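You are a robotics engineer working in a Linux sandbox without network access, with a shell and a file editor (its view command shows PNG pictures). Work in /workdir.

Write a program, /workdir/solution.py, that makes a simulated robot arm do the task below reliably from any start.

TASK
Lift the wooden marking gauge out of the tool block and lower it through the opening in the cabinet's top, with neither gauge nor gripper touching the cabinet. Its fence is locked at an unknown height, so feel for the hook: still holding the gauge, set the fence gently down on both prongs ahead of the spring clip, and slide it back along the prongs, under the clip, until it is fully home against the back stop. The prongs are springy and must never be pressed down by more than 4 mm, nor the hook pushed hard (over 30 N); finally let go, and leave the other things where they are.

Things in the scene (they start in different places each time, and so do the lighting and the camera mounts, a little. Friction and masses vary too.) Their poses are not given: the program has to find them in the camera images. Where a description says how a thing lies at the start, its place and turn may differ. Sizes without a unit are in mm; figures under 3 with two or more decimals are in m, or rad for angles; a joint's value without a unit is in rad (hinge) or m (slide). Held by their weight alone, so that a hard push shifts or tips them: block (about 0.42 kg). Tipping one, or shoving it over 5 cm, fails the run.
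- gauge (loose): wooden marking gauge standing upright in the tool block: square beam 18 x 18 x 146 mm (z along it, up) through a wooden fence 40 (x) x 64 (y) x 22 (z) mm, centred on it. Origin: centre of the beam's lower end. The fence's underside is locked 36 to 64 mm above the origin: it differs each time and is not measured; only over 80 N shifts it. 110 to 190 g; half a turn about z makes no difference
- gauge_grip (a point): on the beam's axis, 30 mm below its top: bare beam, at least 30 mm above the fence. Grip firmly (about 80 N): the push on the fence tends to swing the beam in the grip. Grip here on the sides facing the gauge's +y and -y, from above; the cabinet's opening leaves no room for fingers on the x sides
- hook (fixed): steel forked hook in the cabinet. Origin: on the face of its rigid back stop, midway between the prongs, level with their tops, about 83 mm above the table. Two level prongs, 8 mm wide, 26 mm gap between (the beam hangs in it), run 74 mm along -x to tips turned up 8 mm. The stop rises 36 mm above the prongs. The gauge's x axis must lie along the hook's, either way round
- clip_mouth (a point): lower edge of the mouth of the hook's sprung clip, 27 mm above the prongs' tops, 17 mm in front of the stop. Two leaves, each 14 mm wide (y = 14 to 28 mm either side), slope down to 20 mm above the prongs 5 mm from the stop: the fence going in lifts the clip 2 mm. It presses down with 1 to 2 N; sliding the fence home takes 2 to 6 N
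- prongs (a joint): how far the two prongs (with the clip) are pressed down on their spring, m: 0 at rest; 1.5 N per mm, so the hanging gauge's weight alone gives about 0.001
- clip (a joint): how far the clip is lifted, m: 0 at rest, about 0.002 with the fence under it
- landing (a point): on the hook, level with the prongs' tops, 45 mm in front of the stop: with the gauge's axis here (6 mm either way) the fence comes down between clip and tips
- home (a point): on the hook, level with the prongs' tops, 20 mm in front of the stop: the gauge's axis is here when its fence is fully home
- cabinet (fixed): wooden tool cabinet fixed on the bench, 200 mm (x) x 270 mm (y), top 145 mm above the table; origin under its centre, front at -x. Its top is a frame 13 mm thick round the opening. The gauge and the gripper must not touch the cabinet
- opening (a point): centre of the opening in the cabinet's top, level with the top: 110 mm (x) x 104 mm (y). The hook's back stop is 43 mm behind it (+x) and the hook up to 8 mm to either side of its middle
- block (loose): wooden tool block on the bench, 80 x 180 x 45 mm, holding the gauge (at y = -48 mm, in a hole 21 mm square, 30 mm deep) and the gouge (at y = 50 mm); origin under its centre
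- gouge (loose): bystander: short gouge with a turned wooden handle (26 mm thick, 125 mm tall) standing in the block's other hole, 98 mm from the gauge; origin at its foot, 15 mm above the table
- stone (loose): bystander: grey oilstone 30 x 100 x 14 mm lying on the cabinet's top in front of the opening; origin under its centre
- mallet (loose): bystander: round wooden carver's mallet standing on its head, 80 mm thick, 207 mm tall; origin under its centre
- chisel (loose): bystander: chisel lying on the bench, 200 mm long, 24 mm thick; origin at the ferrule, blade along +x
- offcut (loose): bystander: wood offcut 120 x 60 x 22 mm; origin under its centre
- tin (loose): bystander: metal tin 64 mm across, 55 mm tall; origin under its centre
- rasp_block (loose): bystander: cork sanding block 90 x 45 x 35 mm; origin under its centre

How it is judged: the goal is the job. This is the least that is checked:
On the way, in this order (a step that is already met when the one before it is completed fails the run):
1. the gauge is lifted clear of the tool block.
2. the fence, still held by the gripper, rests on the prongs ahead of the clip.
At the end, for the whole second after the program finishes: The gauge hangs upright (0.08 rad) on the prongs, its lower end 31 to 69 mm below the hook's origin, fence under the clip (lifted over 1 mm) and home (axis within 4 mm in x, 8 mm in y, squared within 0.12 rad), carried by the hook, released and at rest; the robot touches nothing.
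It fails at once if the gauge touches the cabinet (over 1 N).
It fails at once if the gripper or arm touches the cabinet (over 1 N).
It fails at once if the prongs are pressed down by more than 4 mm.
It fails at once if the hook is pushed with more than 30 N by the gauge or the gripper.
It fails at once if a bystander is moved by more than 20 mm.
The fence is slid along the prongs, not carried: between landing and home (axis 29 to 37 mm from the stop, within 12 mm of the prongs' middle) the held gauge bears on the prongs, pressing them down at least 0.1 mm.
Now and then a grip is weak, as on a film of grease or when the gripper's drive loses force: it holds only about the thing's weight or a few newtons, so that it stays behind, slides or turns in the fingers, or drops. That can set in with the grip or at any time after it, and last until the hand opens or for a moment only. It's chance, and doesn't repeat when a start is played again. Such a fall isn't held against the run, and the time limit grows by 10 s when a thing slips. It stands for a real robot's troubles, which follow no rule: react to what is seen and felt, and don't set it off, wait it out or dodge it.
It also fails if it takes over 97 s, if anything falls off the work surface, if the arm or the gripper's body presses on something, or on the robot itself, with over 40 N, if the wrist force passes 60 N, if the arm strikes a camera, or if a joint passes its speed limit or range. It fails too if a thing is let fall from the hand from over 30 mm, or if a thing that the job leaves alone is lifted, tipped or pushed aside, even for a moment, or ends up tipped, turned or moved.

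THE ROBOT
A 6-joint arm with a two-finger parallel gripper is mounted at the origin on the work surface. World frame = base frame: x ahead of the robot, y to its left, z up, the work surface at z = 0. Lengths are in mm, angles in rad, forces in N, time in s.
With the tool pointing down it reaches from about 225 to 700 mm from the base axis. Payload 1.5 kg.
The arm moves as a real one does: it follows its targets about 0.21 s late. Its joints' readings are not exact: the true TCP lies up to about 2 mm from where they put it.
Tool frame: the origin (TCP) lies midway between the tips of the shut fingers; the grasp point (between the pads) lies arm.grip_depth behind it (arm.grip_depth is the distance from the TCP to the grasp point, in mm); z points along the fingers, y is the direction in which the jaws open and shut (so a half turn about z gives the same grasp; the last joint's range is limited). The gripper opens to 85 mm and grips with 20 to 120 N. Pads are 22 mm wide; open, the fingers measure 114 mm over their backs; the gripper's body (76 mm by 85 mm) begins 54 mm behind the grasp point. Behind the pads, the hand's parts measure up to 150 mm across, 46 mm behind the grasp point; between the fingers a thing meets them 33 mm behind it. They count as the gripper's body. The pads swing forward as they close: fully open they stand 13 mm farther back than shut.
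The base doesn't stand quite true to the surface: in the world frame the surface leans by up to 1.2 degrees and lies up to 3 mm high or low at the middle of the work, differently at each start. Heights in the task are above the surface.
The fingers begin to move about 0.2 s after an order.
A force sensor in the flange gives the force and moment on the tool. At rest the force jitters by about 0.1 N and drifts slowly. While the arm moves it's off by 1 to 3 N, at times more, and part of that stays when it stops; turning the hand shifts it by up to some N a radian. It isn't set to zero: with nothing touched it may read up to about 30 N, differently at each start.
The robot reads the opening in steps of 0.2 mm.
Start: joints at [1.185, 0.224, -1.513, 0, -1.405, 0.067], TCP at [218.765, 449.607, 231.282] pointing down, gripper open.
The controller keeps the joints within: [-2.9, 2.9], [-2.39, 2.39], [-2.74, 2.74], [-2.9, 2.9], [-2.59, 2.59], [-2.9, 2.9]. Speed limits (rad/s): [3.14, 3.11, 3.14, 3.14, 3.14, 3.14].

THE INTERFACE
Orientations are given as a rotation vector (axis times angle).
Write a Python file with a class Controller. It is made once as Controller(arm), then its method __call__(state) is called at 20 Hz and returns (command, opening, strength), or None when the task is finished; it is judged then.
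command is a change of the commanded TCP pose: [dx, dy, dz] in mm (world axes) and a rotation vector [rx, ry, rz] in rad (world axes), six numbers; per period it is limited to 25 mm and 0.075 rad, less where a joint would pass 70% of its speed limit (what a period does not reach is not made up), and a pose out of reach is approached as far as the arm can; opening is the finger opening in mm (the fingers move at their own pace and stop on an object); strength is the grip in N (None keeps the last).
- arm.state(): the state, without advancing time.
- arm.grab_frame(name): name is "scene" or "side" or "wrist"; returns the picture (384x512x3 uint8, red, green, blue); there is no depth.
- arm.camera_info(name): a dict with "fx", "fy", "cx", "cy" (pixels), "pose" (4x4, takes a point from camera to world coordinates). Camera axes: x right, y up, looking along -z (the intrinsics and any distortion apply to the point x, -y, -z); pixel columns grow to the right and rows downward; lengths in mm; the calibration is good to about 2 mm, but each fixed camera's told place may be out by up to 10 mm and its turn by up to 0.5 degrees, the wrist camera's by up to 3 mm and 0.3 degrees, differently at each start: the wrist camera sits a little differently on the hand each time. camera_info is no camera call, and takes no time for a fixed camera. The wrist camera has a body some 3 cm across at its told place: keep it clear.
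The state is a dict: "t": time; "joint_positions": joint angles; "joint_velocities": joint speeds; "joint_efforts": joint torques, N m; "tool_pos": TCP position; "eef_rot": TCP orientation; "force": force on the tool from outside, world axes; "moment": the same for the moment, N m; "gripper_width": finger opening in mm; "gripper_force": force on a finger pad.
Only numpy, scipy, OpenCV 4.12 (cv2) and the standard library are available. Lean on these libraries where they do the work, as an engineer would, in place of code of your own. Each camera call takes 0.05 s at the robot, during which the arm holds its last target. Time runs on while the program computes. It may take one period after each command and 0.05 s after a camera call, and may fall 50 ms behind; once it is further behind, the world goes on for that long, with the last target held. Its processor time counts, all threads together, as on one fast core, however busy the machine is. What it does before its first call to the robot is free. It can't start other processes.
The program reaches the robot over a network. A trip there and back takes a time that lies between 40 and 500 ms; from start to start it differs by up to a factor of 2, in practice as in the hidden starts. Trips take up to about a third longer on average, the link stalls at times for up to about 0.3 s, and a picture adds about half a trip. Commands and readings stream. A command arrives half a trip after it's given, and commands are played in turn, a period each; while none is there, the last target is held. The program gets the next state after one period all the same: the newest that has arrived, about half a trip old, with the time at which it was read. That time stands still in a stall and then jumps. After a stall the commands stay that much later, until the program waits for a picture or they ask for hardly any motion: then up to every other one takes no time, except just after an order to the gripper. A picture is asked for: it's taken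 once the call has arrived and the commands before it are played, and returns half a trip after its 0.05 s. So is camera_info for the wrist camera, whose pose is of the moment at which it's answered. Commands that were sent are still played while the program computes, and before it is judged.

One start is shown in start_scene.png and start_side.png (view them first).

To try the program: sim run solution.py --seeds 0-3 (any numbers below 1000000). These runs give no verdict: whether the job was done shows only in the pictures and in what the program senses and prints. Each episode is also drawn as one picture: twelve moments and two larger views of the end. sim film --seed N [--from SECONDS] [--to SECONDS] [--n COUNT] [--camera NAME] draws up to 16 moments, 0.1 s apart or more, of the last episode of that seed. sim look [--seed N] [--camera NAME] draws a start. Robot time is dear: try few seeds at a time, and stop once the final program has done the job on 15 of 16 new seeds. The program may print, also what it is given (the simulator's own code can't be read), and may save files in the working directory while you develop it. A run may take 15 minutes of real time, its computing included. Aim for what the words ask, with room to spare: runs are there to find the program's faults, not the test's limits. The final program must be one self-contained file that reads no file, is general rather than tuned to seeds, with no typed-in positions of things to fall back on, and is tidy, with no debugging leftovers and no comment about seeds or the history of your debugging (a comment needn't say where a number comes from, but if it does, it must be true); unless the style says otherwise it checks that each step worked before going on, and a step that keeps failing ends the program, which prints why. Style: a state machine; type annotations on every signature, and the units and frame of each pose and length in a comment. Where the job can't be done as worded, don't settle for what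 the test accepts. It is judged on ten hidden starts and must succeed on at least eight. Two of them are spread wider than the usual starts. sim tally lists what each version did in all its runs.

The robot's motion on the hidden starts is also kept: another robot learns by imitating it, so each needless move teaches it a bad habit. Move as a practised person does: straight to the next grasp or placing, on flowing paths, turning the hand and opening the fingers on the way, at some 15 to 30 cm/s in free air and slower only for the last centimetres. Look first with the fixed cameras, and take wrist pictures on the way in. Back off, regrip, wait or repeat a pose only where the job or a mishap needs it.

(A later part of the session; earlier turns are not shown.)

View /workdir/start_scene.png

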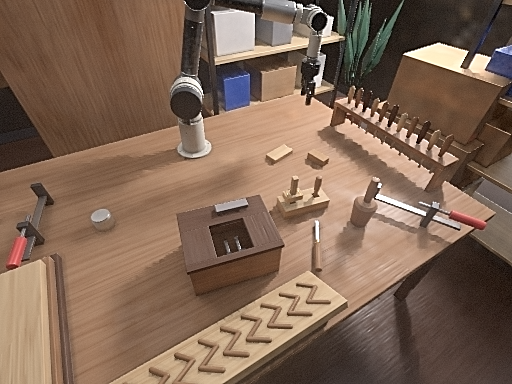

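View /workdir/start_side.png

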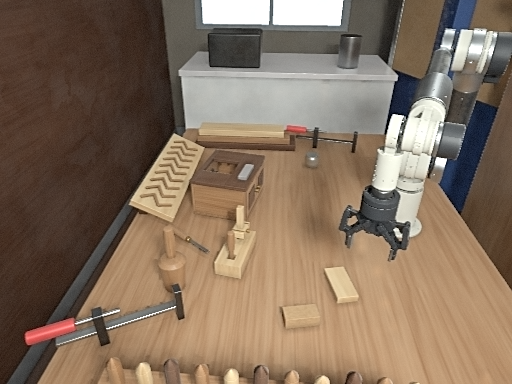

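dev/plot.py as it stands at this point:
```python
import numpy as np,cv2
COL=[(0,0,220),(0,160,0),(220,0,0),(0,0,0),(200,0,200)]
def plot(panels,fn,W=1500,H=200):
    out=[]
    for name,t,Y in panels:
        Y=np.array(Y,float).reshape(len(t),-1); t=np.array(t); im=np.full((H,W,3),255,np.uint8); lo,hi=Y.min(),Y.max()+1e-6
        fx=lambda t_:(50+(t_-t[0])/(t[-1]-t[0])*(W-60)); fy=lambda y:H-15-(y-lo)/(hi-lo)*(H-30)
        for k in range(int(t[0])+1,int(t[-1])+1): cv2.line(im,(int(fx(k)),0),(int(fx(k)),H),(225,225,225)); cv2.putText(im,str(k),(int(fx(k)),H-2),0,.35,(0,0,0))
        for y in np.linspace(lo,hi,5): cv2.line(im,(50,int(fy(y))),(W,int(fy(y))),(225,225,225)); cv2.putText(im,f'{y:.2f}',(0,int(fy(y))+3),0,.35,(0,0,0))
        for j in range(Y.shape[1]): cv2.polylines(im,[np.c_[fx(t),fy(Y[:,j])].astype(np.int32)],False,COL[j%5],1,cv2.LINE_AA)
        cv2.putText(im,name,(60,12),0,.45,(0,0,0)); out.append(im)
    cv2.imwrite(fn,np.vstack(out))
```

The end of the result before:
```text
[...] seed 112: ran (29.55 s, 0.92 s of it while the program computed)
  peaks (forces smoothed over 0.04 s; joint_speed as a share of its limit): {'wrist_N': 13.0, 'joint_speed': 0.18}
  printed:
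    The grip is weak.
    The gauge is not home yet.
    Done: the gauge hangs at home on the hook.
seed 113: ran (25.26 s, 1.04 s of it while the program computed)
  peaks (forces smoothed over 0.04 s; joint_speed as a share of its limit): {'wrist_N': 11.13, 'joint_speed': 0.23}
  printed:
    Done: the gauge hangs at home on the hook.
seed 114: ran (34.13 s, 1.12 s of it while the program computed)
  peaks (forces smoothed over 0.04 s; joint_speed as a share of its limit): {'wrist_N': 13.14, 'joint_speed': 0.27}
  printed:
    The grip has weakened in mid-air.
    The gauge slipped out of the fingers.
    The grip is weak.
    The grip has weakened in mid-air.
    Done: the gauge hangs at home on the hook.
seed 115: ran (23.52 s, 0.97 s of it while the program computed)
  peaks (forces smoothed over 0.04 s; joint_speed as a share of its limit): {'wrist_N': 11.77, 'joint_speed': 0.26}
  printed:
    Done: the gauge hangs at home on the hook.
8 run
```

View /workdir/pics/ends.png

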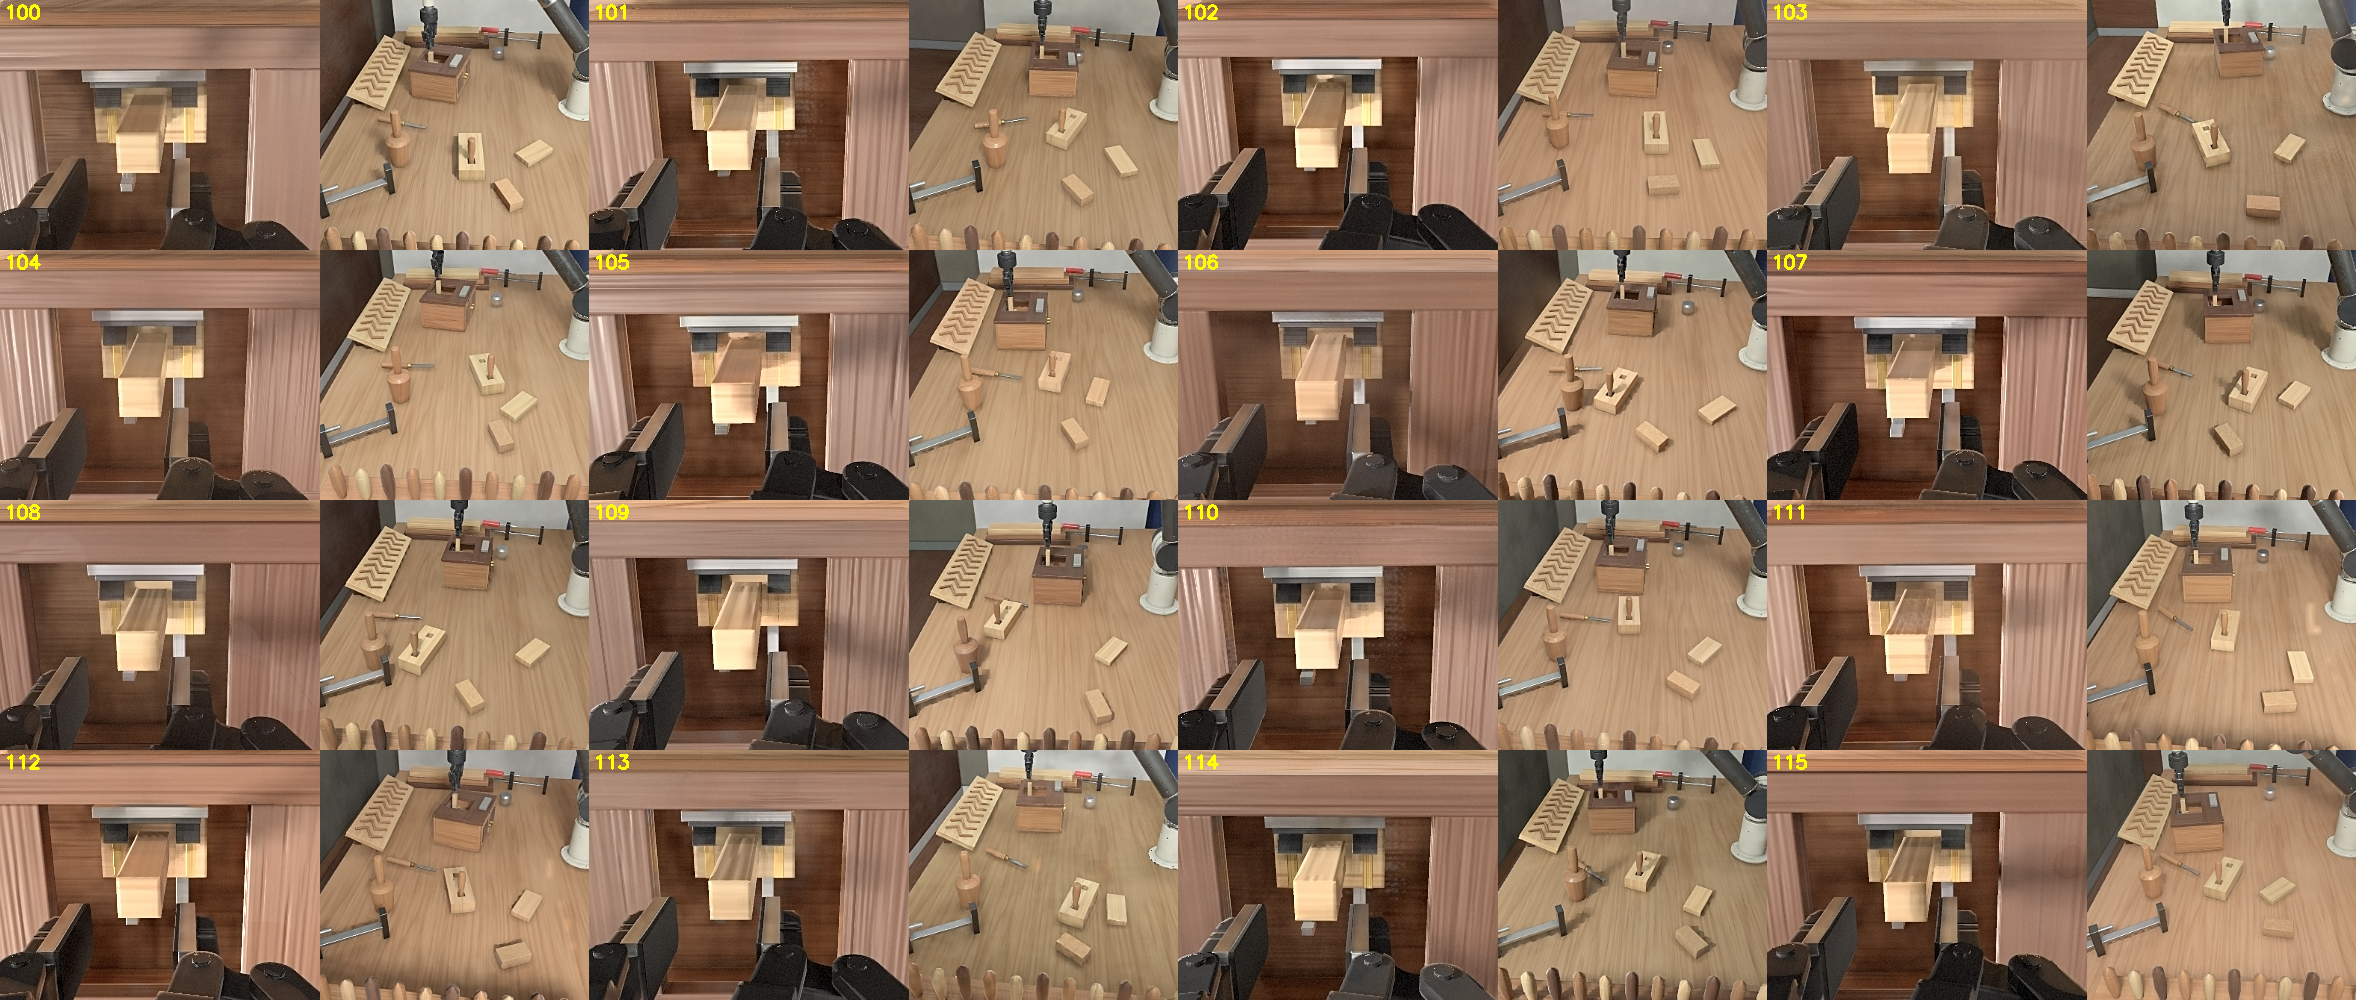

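```bash
cd /workdir; sim film --seed 112 --from 17 --to 29.5 --n 16 --camera wrist; sim film --seed 114 --from 5.5 --to 16 --n 16 --camera wrist; sim tally | tail -15
```

```text
picture: /workdir/pics/part_1_112.png
picture: /workdir/pics/part_2_114.png
versions 1-5: 38 runs
version 6, dev/dbg.py: 1 runs, on seeds 10; peak wrist force 10 N, highest fall 0 mm, largest shift of a thing to be left alone 1 mm
version 7, dev/dbg.py: 1 runs, on seeds 11; peak wrist force 10 N, highest fall 0 mm, largest shift of a thing to be left alone 4 mm
version 8, dev/dbg.py: 1 runs, on seeds 12; peak wrist force 12 N, highest fall 0 mm, largest shift of a thing to be left alone 1 mm
version 9, dev/dbg.py: 1 runs, on seeds 13; peak wrist force 15 N, highest fall 0 mm, largest shift of a thing to be left alone 2 mm
version 10, dev/dbg.py: 1 runs, on seeds 14; peak wrist force 10 N, highest fall 0 mm, largest shift of a thing to be left alone 1 mm
version 11, dev/dbg.py: 1 runs, on seeds 10; peak wrist force 11 N, highest fall 0 mm, largest shift of a thing to be left alone 1 mm
version 12, dev/dbg.py: 1 runs, on seeds 11; peak wrist force 10 N, highest fall 0 mm, largest shift of a thing to be left alone 21 mm
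version 13, dev/dbg.py: 1 runs, on seeds 12; peak wrist force 12 N, highest fall 0 mm, largest shift of a thing to be left alone 1 mm
version 14, dev/dbg.py: 1 runs, on seeds 13; peak wrist force 15 N, highest fall 18 mm, largest shift of a thing to be left alone 2 mm
version 15, dev/dbg.py: 1 runs, on seeds 13; peak wrist force 12 N, highest fall 24 mm, largest shift of a thing to be left alone 2 mm
version 16, dev/dbg.py: 1 runs, on seeds 15; peak wrist force 12 N, highest fall 0 mm, largest shift of a thing to be left alone 0 mm
version 17, solution.py as it stands: 16 runs, on seeds 100-115; peak wrist force 13 N, highest fall 0 mm, largest shift of a thing to be left alone 3 mm
```

View /workdir/pics/part_1_112.png

View /workdir/pics/part_2_114.png

```bash
cd /workdir; ls pics | grep _11.png; cd dev; python3 - <<'E'
import pickle,numpy as np
from plot import plot
pan=[]
for n in ('1799222841639841','1799222657048363'):
    d=pickle.load(open(f'../runs/{n}.pkl','rb')); L=[l for l in d['log'] if 4<l['st']['t']<11]; t=[l['st']['t'] for l in L]
    F=np.array([l['st']['force'] for l in L]); P=np.array([l['st']['tool_pos'] for l in L]); k=np.argmin(P[:,2])
    pan+=[('F',t,F-F[0]),('P',t,np.clip(P-P[k],-15,40)),('grip',t,[[l['st']['gripper_force'],l['st']['gripper_width']] for l in L])]
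plot(pan,'../pics/p.png',H=170)
E
```

View /workdir/pics/p.png

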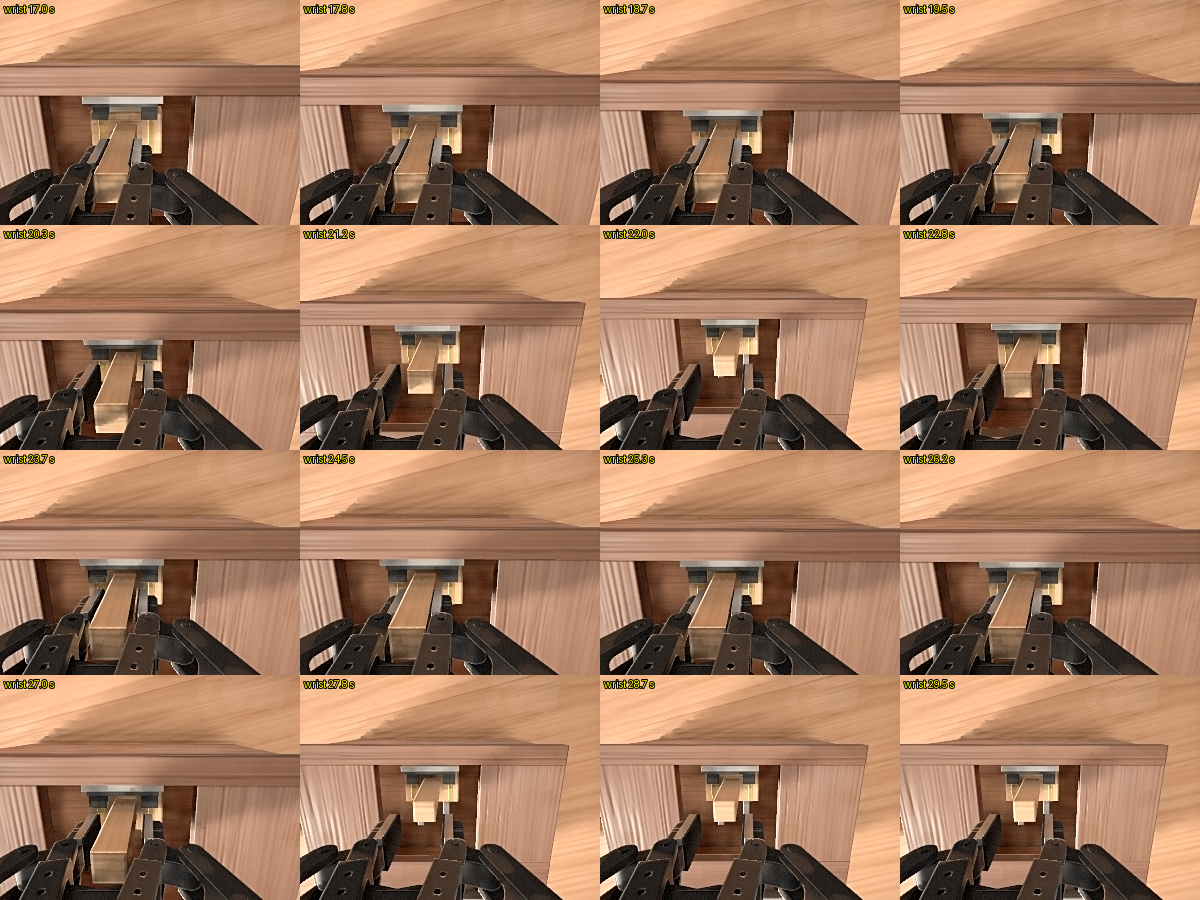

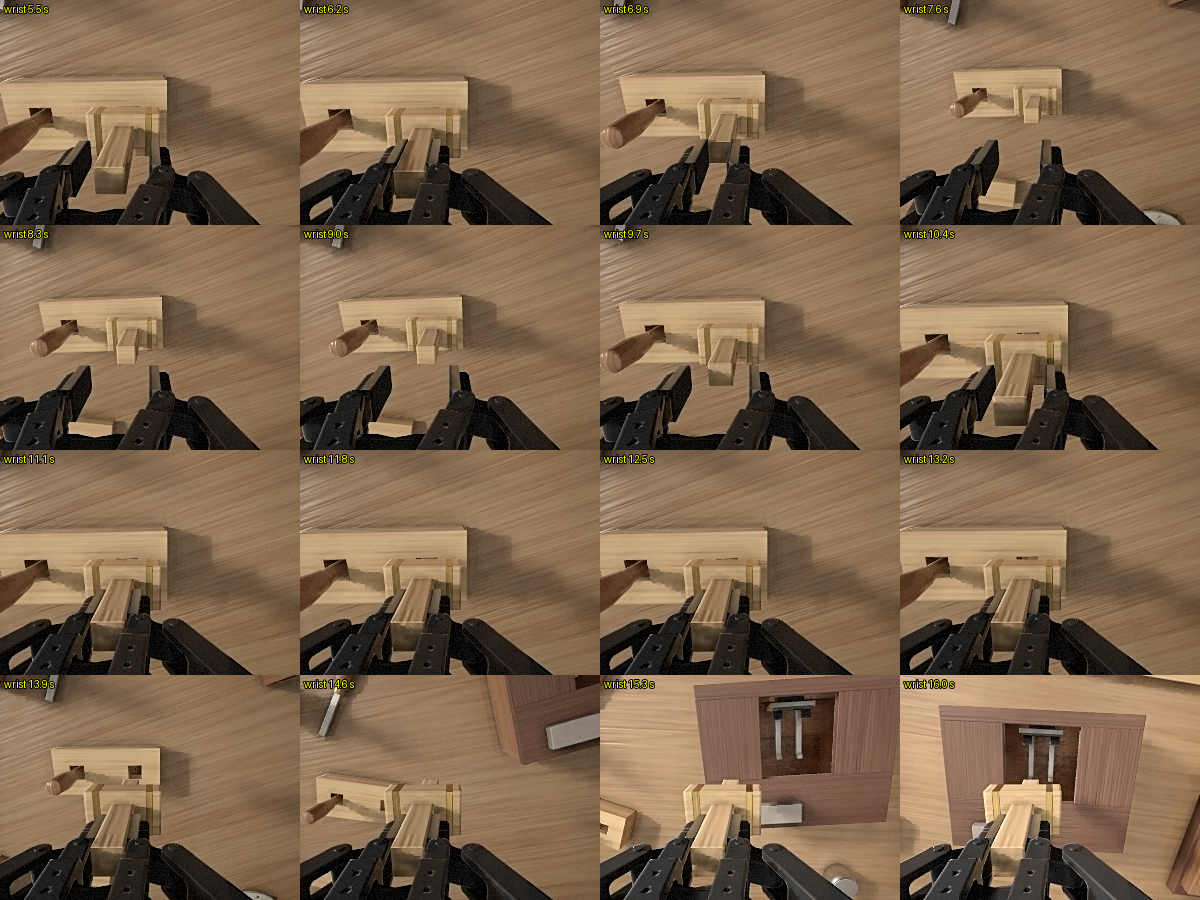

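```text
film_40_11.png
film_45_11.png
```

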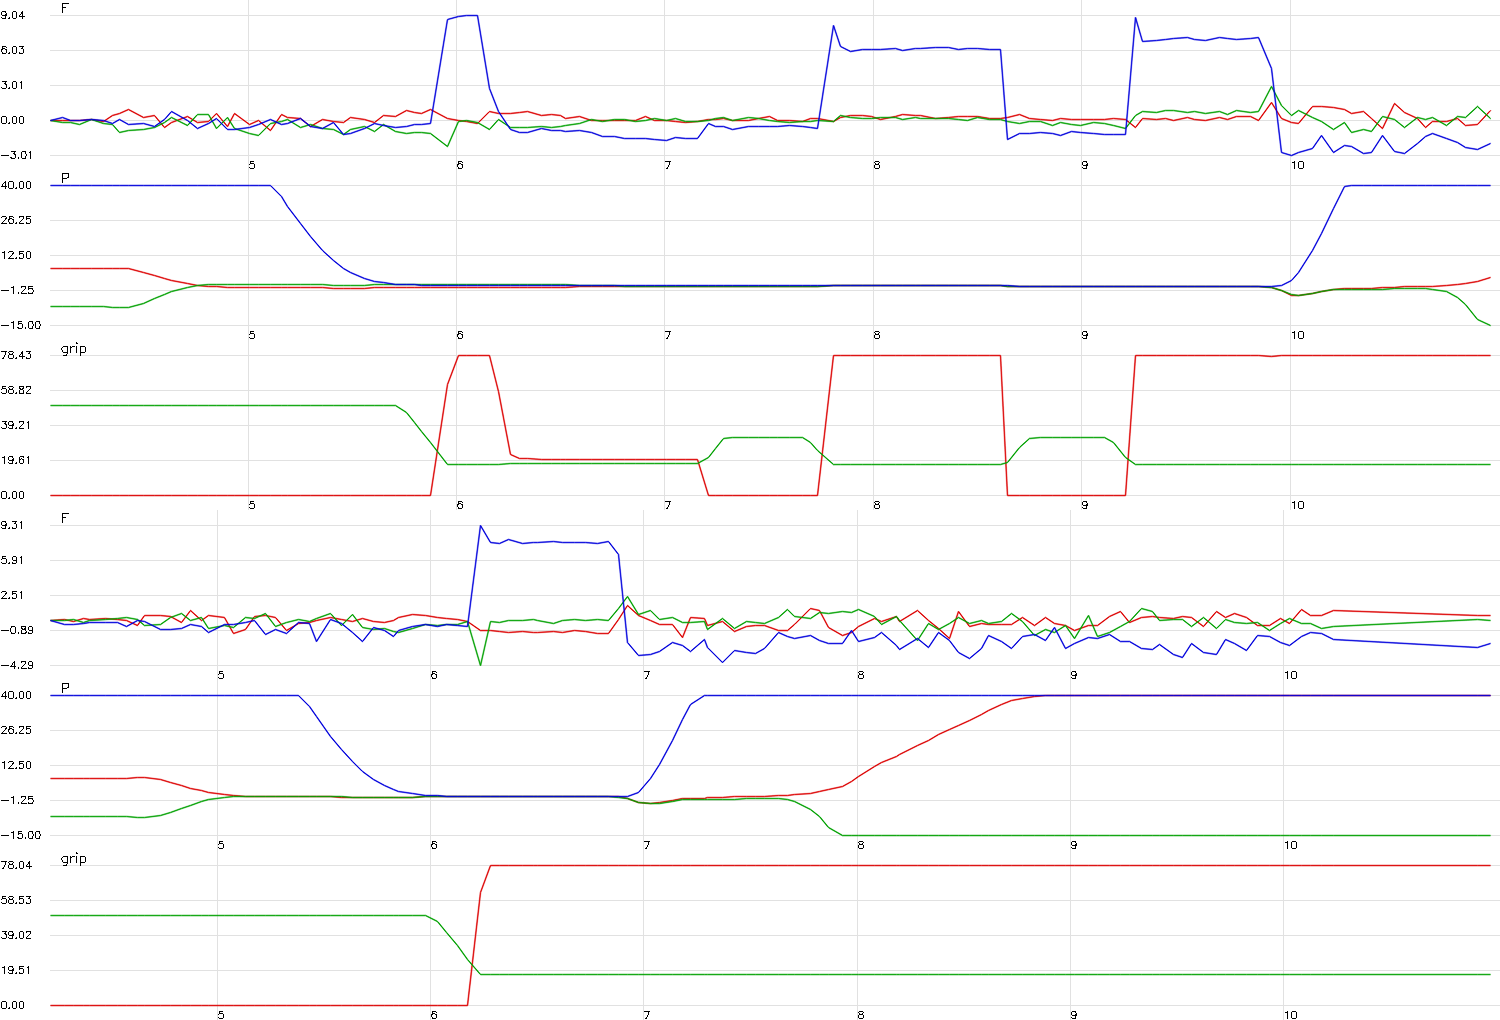

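```bash
cd /workdir; sim film --seed 11 --from 5.5 --to 11.5 --n 16 --camera wrist; cd dev; python3 - <<'E'
import pickle,numpy as np,glob
np.set_printoptions(precision=1,suppress=True,linewidth=200)
from scipy.spatial.transform import Rotation as R
for f in sorted(glob.glob('../runs/*.pkl')):
    d=pickle.load(open(f,'rb')); k=[p[2] for p in d['ph'] if p[0]=='carry'][-1]; L=d['log'][k:k+32]
    P=np.array([l['st']['tool_pos'] for l in L]); F=np.array([l['st']['force'] for l in L]); Ro=R.from_rotvec([l['st']['eef_rot'] for l in L])
    B=P+Ro.apply([0,0,85.]); B-=B[0]; m=B[:,2]<30
    print(f[-10:],'r %.0f'%np.hypot(*P[0,:2]),'max swerve in hole %.1f'%np.hypot(B[m,0],B[m,1]).max(),'Fxy %.1f'%np.hypot(*(F-F[0])[m,:2].T).max())
d=pickle.load(open('../runs/1799222841639841.pkl','rb')); k=[p[2] for p in d['ph'] if p[0]=='carry'][-1]; L=d['log'][k:k+26]
for l in L: s=l['st']; print(round(s['t'],2),l['target'][:3,3]-L[0]['target'][:3,3],s['tool_pos']-L[0]['st']['tool_pos'],(s['joint_positions']-L[0]['st']['joint_positions'])*1000,s['force']-L[0]['st']['force'],s['joint_efforts'])
E
```

```text
picture: /workdir/pics/part_3_11.png
550430.pkl r 596 max swerve in hole 4.3 Fxy 1.3
550712.pkl r 594 max swerve in hole 4.6 Fxy 2.9
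441923.pkl r 460 max swerve in hole 5.2 Fxy 1.7
456146.pkl r 549 max swerve in hole 5.3 Fxy 3.7
596597.pkl r 506 max swerve in hole 4.9 Fxy 4.7
622955.pkl r 709 max swerve in hole 3.3 Fxy 2.0
201373.pkl r 476 max swerve in hole 4.6 Fxy 2.6
486793.pkl r 439 max swerve in hole 4.9 Fxy 2.5
586259.pkl r 558 max swerve in hole 4.5 Fxy 1.6
625774.pkl r 459 max swerve in hole 4.9 Fxy 1.4
963121.pkl r 549 max swerve in hole 4.7 Fxy 1.7
048363.pkl r 425 max swerve in hole 5.0 Fxy 3.4
840570.pkl r 497 max swerve in hole 4.7 Fxy 2.3
034830.pkl r 547 max swerve in hole 3.7 Fxy 2.1
798802.pkl r 526 max swerve in hole 4.9 Fxy 1.2
421788.pkl r 549 max swerve in hole 4.6 Fxy 2.0
639841.pkl r 425 max swerve in hole 6.1 Fxy 2.6
666781.pkl r 495 max swerve in hole 4.2 Fxy 1.9
505189.pkl r 547 max swerve in hole 4.8 Fxy 3.0
650079.pkl r 547 max swerve in hole 4.8 Fxy 2.1
292551.pkl r 503 max swerve in hole 3.2 Fxy 1.7
9.29 [0. 0. 0.] [0. 0. 0.] [0. 0. 0. 0. 0. 0.] [0. 0. 0.] [-5.3 -2.6  4.5  0.   0.1  0.5]
9.36 [0.  0.  0.2] [0. 0. 0.] [-0. -0.  0.  0.  0.  0.] [-0.  -0.1  0.1] [-5.5 -2.5  4.6  0.1  0.1  0.4]
9.4 [0.  0.  0.9] [ 0. -0.  0.] [-0. -0.  0.  0.  0.  0.] [0.  0.1 0.2] [-5.4 -2.6  4.6 -0.   0.1  0.5]
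9.44 [0.  0.  2.2] [ 0. -0.  0.] [-0. -0. -0.  0.  0.  0.] [-0.2  0.   0.3] [-5.5 -2.5  4.5  0.   0.2  0.4]
9.51 [0.  0.  4.4] [0. 0. 0.] [-0. -0.  0.  0. -0. -0.] [ 0.1 -0.1  0.3] [-5.3 -2.5  4.5  0.   0.   0.4]
9.54 [0.  0.  7.8] [ 0. -0.  0.] [-0. -0.  0.  0.  0.  0.] [-0.1 -0.1  0.2] [-5.4 -2.5  4.5 -0.   0.1  0.5]
9.59 [ 0.   0.  12.4] [ 0. -0.  0.] [-0. -0.  0.  0.  0.  0.] [-0.1 -0.2  0.2] [-5.3 -2.6  4.5  0.   0.2  0.4]
9.66 [ 0.   0.  18.4] [ 0. -0.  0.] [-0. -0.  0. -0.  0.  0.] [ 0.1 -0.1  0.4] [-5.4 -2.9  4.5  0.   0.1  0.4]
9.7 [ 0.   0.  25.6] [ 0. -0.  0.] [-0. -0.  0.  0.  0.  0.] [-0.1 -0.2  0.3] [-5.5 -3.6  4.8 -0.  -0.1  0.3]
9.74 [ 0.  0. 34.] [ 0. -0.  0.] [-0. -0.  0.  0. -0.  0.] [0.2 0.  0.2] [-5.4 -5.3  5.5 -0.1 -0.3  0.4]
9.81 [ 0.   0.  43.2] [ 0. -0.  0.] [-0. -0.  0. -0.  0.  0.] [ 0.2 -0.1  0.3] [ -5.4 -10.7   7.4   0.1  -1.1   0.4]
9.85 [ 0.   0.  53.2] [ 0. -0.  0.] [-0. -0. -0. -0. -0.  0.] [-0.2 -0.   0.4] [ -5.4 -16.4   9.5   0.1  -2.2   0.3]
9.91 [ 0.   0.  63.5] [-0.3 -0.3  0. ] [-0.  -0.   0.   0.  -1.5  0. ] [ 1.4  2.2 -2.3] [ -5.5 -27.9  14.4   0.1  -3.4   0.4]
9.96 [ 0.   0.  74.1] [-1.7 -1.6  0.3] [-0.  -0.9 -0.2  0.1 -7.6  0. ] [-0.   0.5 -9.6] [ -5.5 -35.4  21.3   0.1  -2.8   0.3]
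10.01 [ 0.   0.  84.6] [-3.3 -3.1  2.5] [ -0.   -4.3   1.7   0.1 -19.7   0. ] [-0.3 -0.3 -9.7] [ -5.3 -38.4  24.    0.3  -1.9   0.2]
10.04 [ 0.   0.  95.2] [-3.5 -3.3  5.4] [ -0.   -8.1   5.1   0.1 -28.1   0. ] [-0.4  0.  -9.5] [ -5.4 -37.9  23.8   0.3  -2.    0.2]
10.11 [  0.    0.  105.8] [-2.6 -2.6 14.2] [ -0.  -19.   16.2   0.  -47.2   0. ] [ 1.1 -0.5 -9.1] [ -5.3 -34.5  21.9   0.4  -2.1  -0.1]
10.15 [  0.    0.  116.4] [-1.8 -1.9 20.9] [ -0.  -27.   24.8   0.  -61.   -0. ] [ 1.1 -0.9 -8.1] [ -5.4 -31.   20.5   0.5  -2.2  -0.2]
10.21 [  0.    0.  126.7] [-1.1 -1.3 30.7] [ -0.  -38.5  37.4   0.  -82.7   0. ] [ 1.  -1.6 -9.5] [ -5.4 -30.   20.9   0.6  -2.2  -0.2]
10.26 [  0.   -0.1 136.6] [-0.9 -1.2 39.4] [  -0.   -48.3   49.     0.1 -103.7    0. ] [ 0.7 -0.9 -8.9] [ -5.3 -29.9  21.7   0.6  -2.2  -0.3]
10.29 [  0.1  -0.9 145.9] [-0.9 -1.2 45.5] [  -0.   -54.8   57.4    0.1 -118.6    0. ] [ 0.4 -1.8 -9. ] [ -5.4 -29.8  22.    0.6  -2.1  -0.5]
10.35 [  0.4  -2.7 154.3] [-0.7 -1.2 56.6] [  -0.   -66.    73.5    0.  -145.8   -0.6] [ 0.6 -1.6 -9.6] [ -5.5 -28.9  22.1   0.7  -2.1  -0.4]
10.39 [  1.   -6.1 161.5] [-0.6 -1.1 64.9] [  -0.   -73.8   85.9    0.1 -165.8   -1. ] [ 0.  -1.7 -9.6] [ -5.4 -28.3  22.    0.7  -2.1  -0.4]
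10.44 [  1.8 -11.7 167.4] [-0.4 -1.  75.2] [  -0.   -82.7  101.8    0.1 -190.4   -1.4] [-0.9 -0.4 -8. ] [ -5.4 -27.5  22.    0.8  -2.1  -0.5]
10.5 [  3.  -19.5 172.1] [-0.3 -0.9 87.3] [  -0.   -92.4  121.5    0.1 -219.4   -2. ] [ 1.3 -0.7 -9.5] [ -5.3 -26.8  22.    0.9  -2.1  -0.4]
10.55 [  4.6 -29.3 175.4] [-0.1 -0.9 97.7] [  -0.   -99.9  139.     0.  -244.3   -2.5] [ 0.5 -1.4 -9.6] [ -5.4 -26.3  22.    0.9  -2.1  -0.5]
```

View /workdir/pics/part_3_11.png

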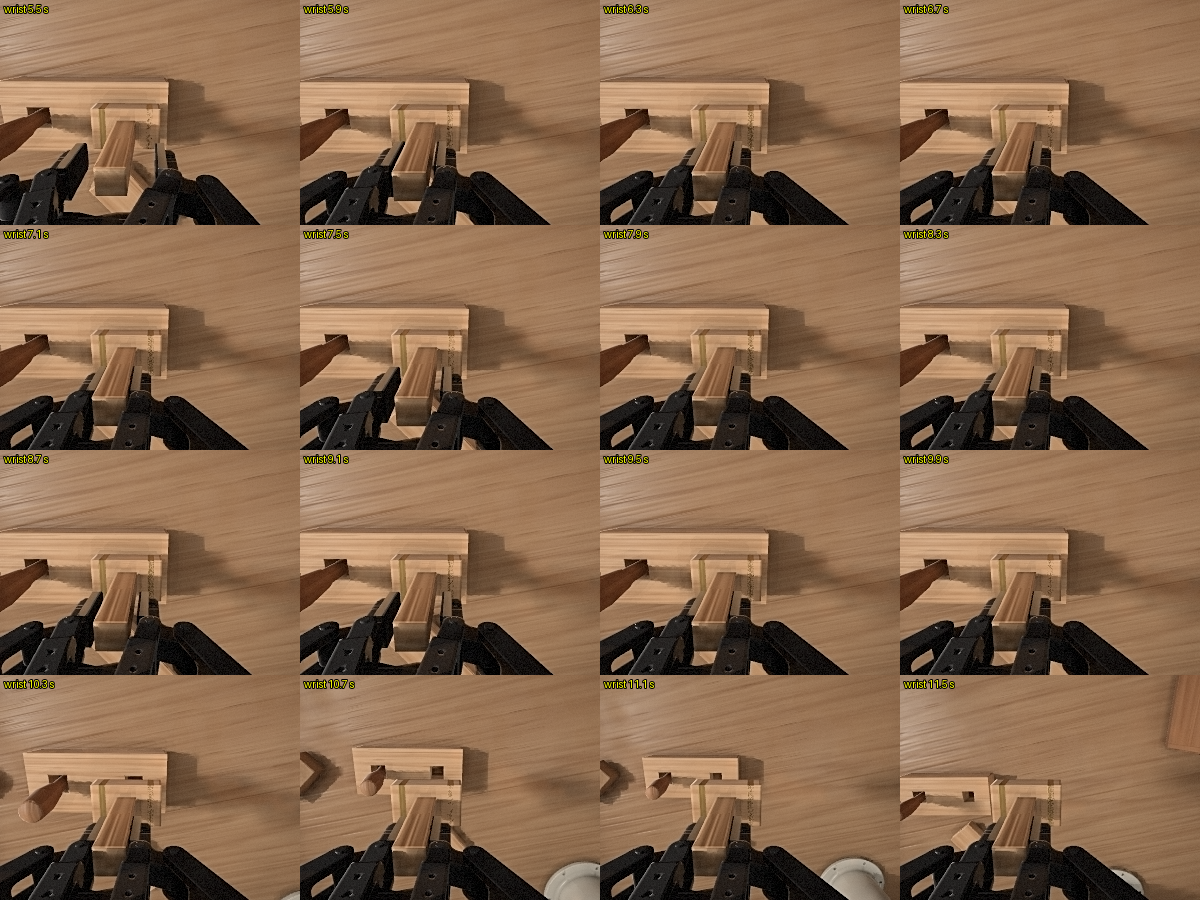

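```bash
cd /workdir; sim film --seed 11 --from 9.7 --to 11.2 --n 16 --camera side;  sim film --seed 11 --from 9.7 --to 11.2 --n 16 --camera wrist; python3 - <<'E'
import cv2,numpy as np
im=cv2.imread('/workdir/pics/part_4_11.png'); print(im.shape)
T=[cv2.resize(im[r*225+95:r*225+185,c*300+150:c*300+240],None,fx=4,fy=4,interpolation=cv2.INTER_CUBIC) for r in range(4) for c in range(4)]
cv2.imwrite('/workdir/pics/z.png',np.vstack([np.hstack(T[i:i+4]) for i in range(0,16,4)]))
E
```

View /workdir/pics/z.png

View /workdir/pics/part_5_11.png

```text
picture: /workdir/pics/part_4_11.png
picture: /workdir/pics/part_5_11.png
(900, 1200, 3)
```

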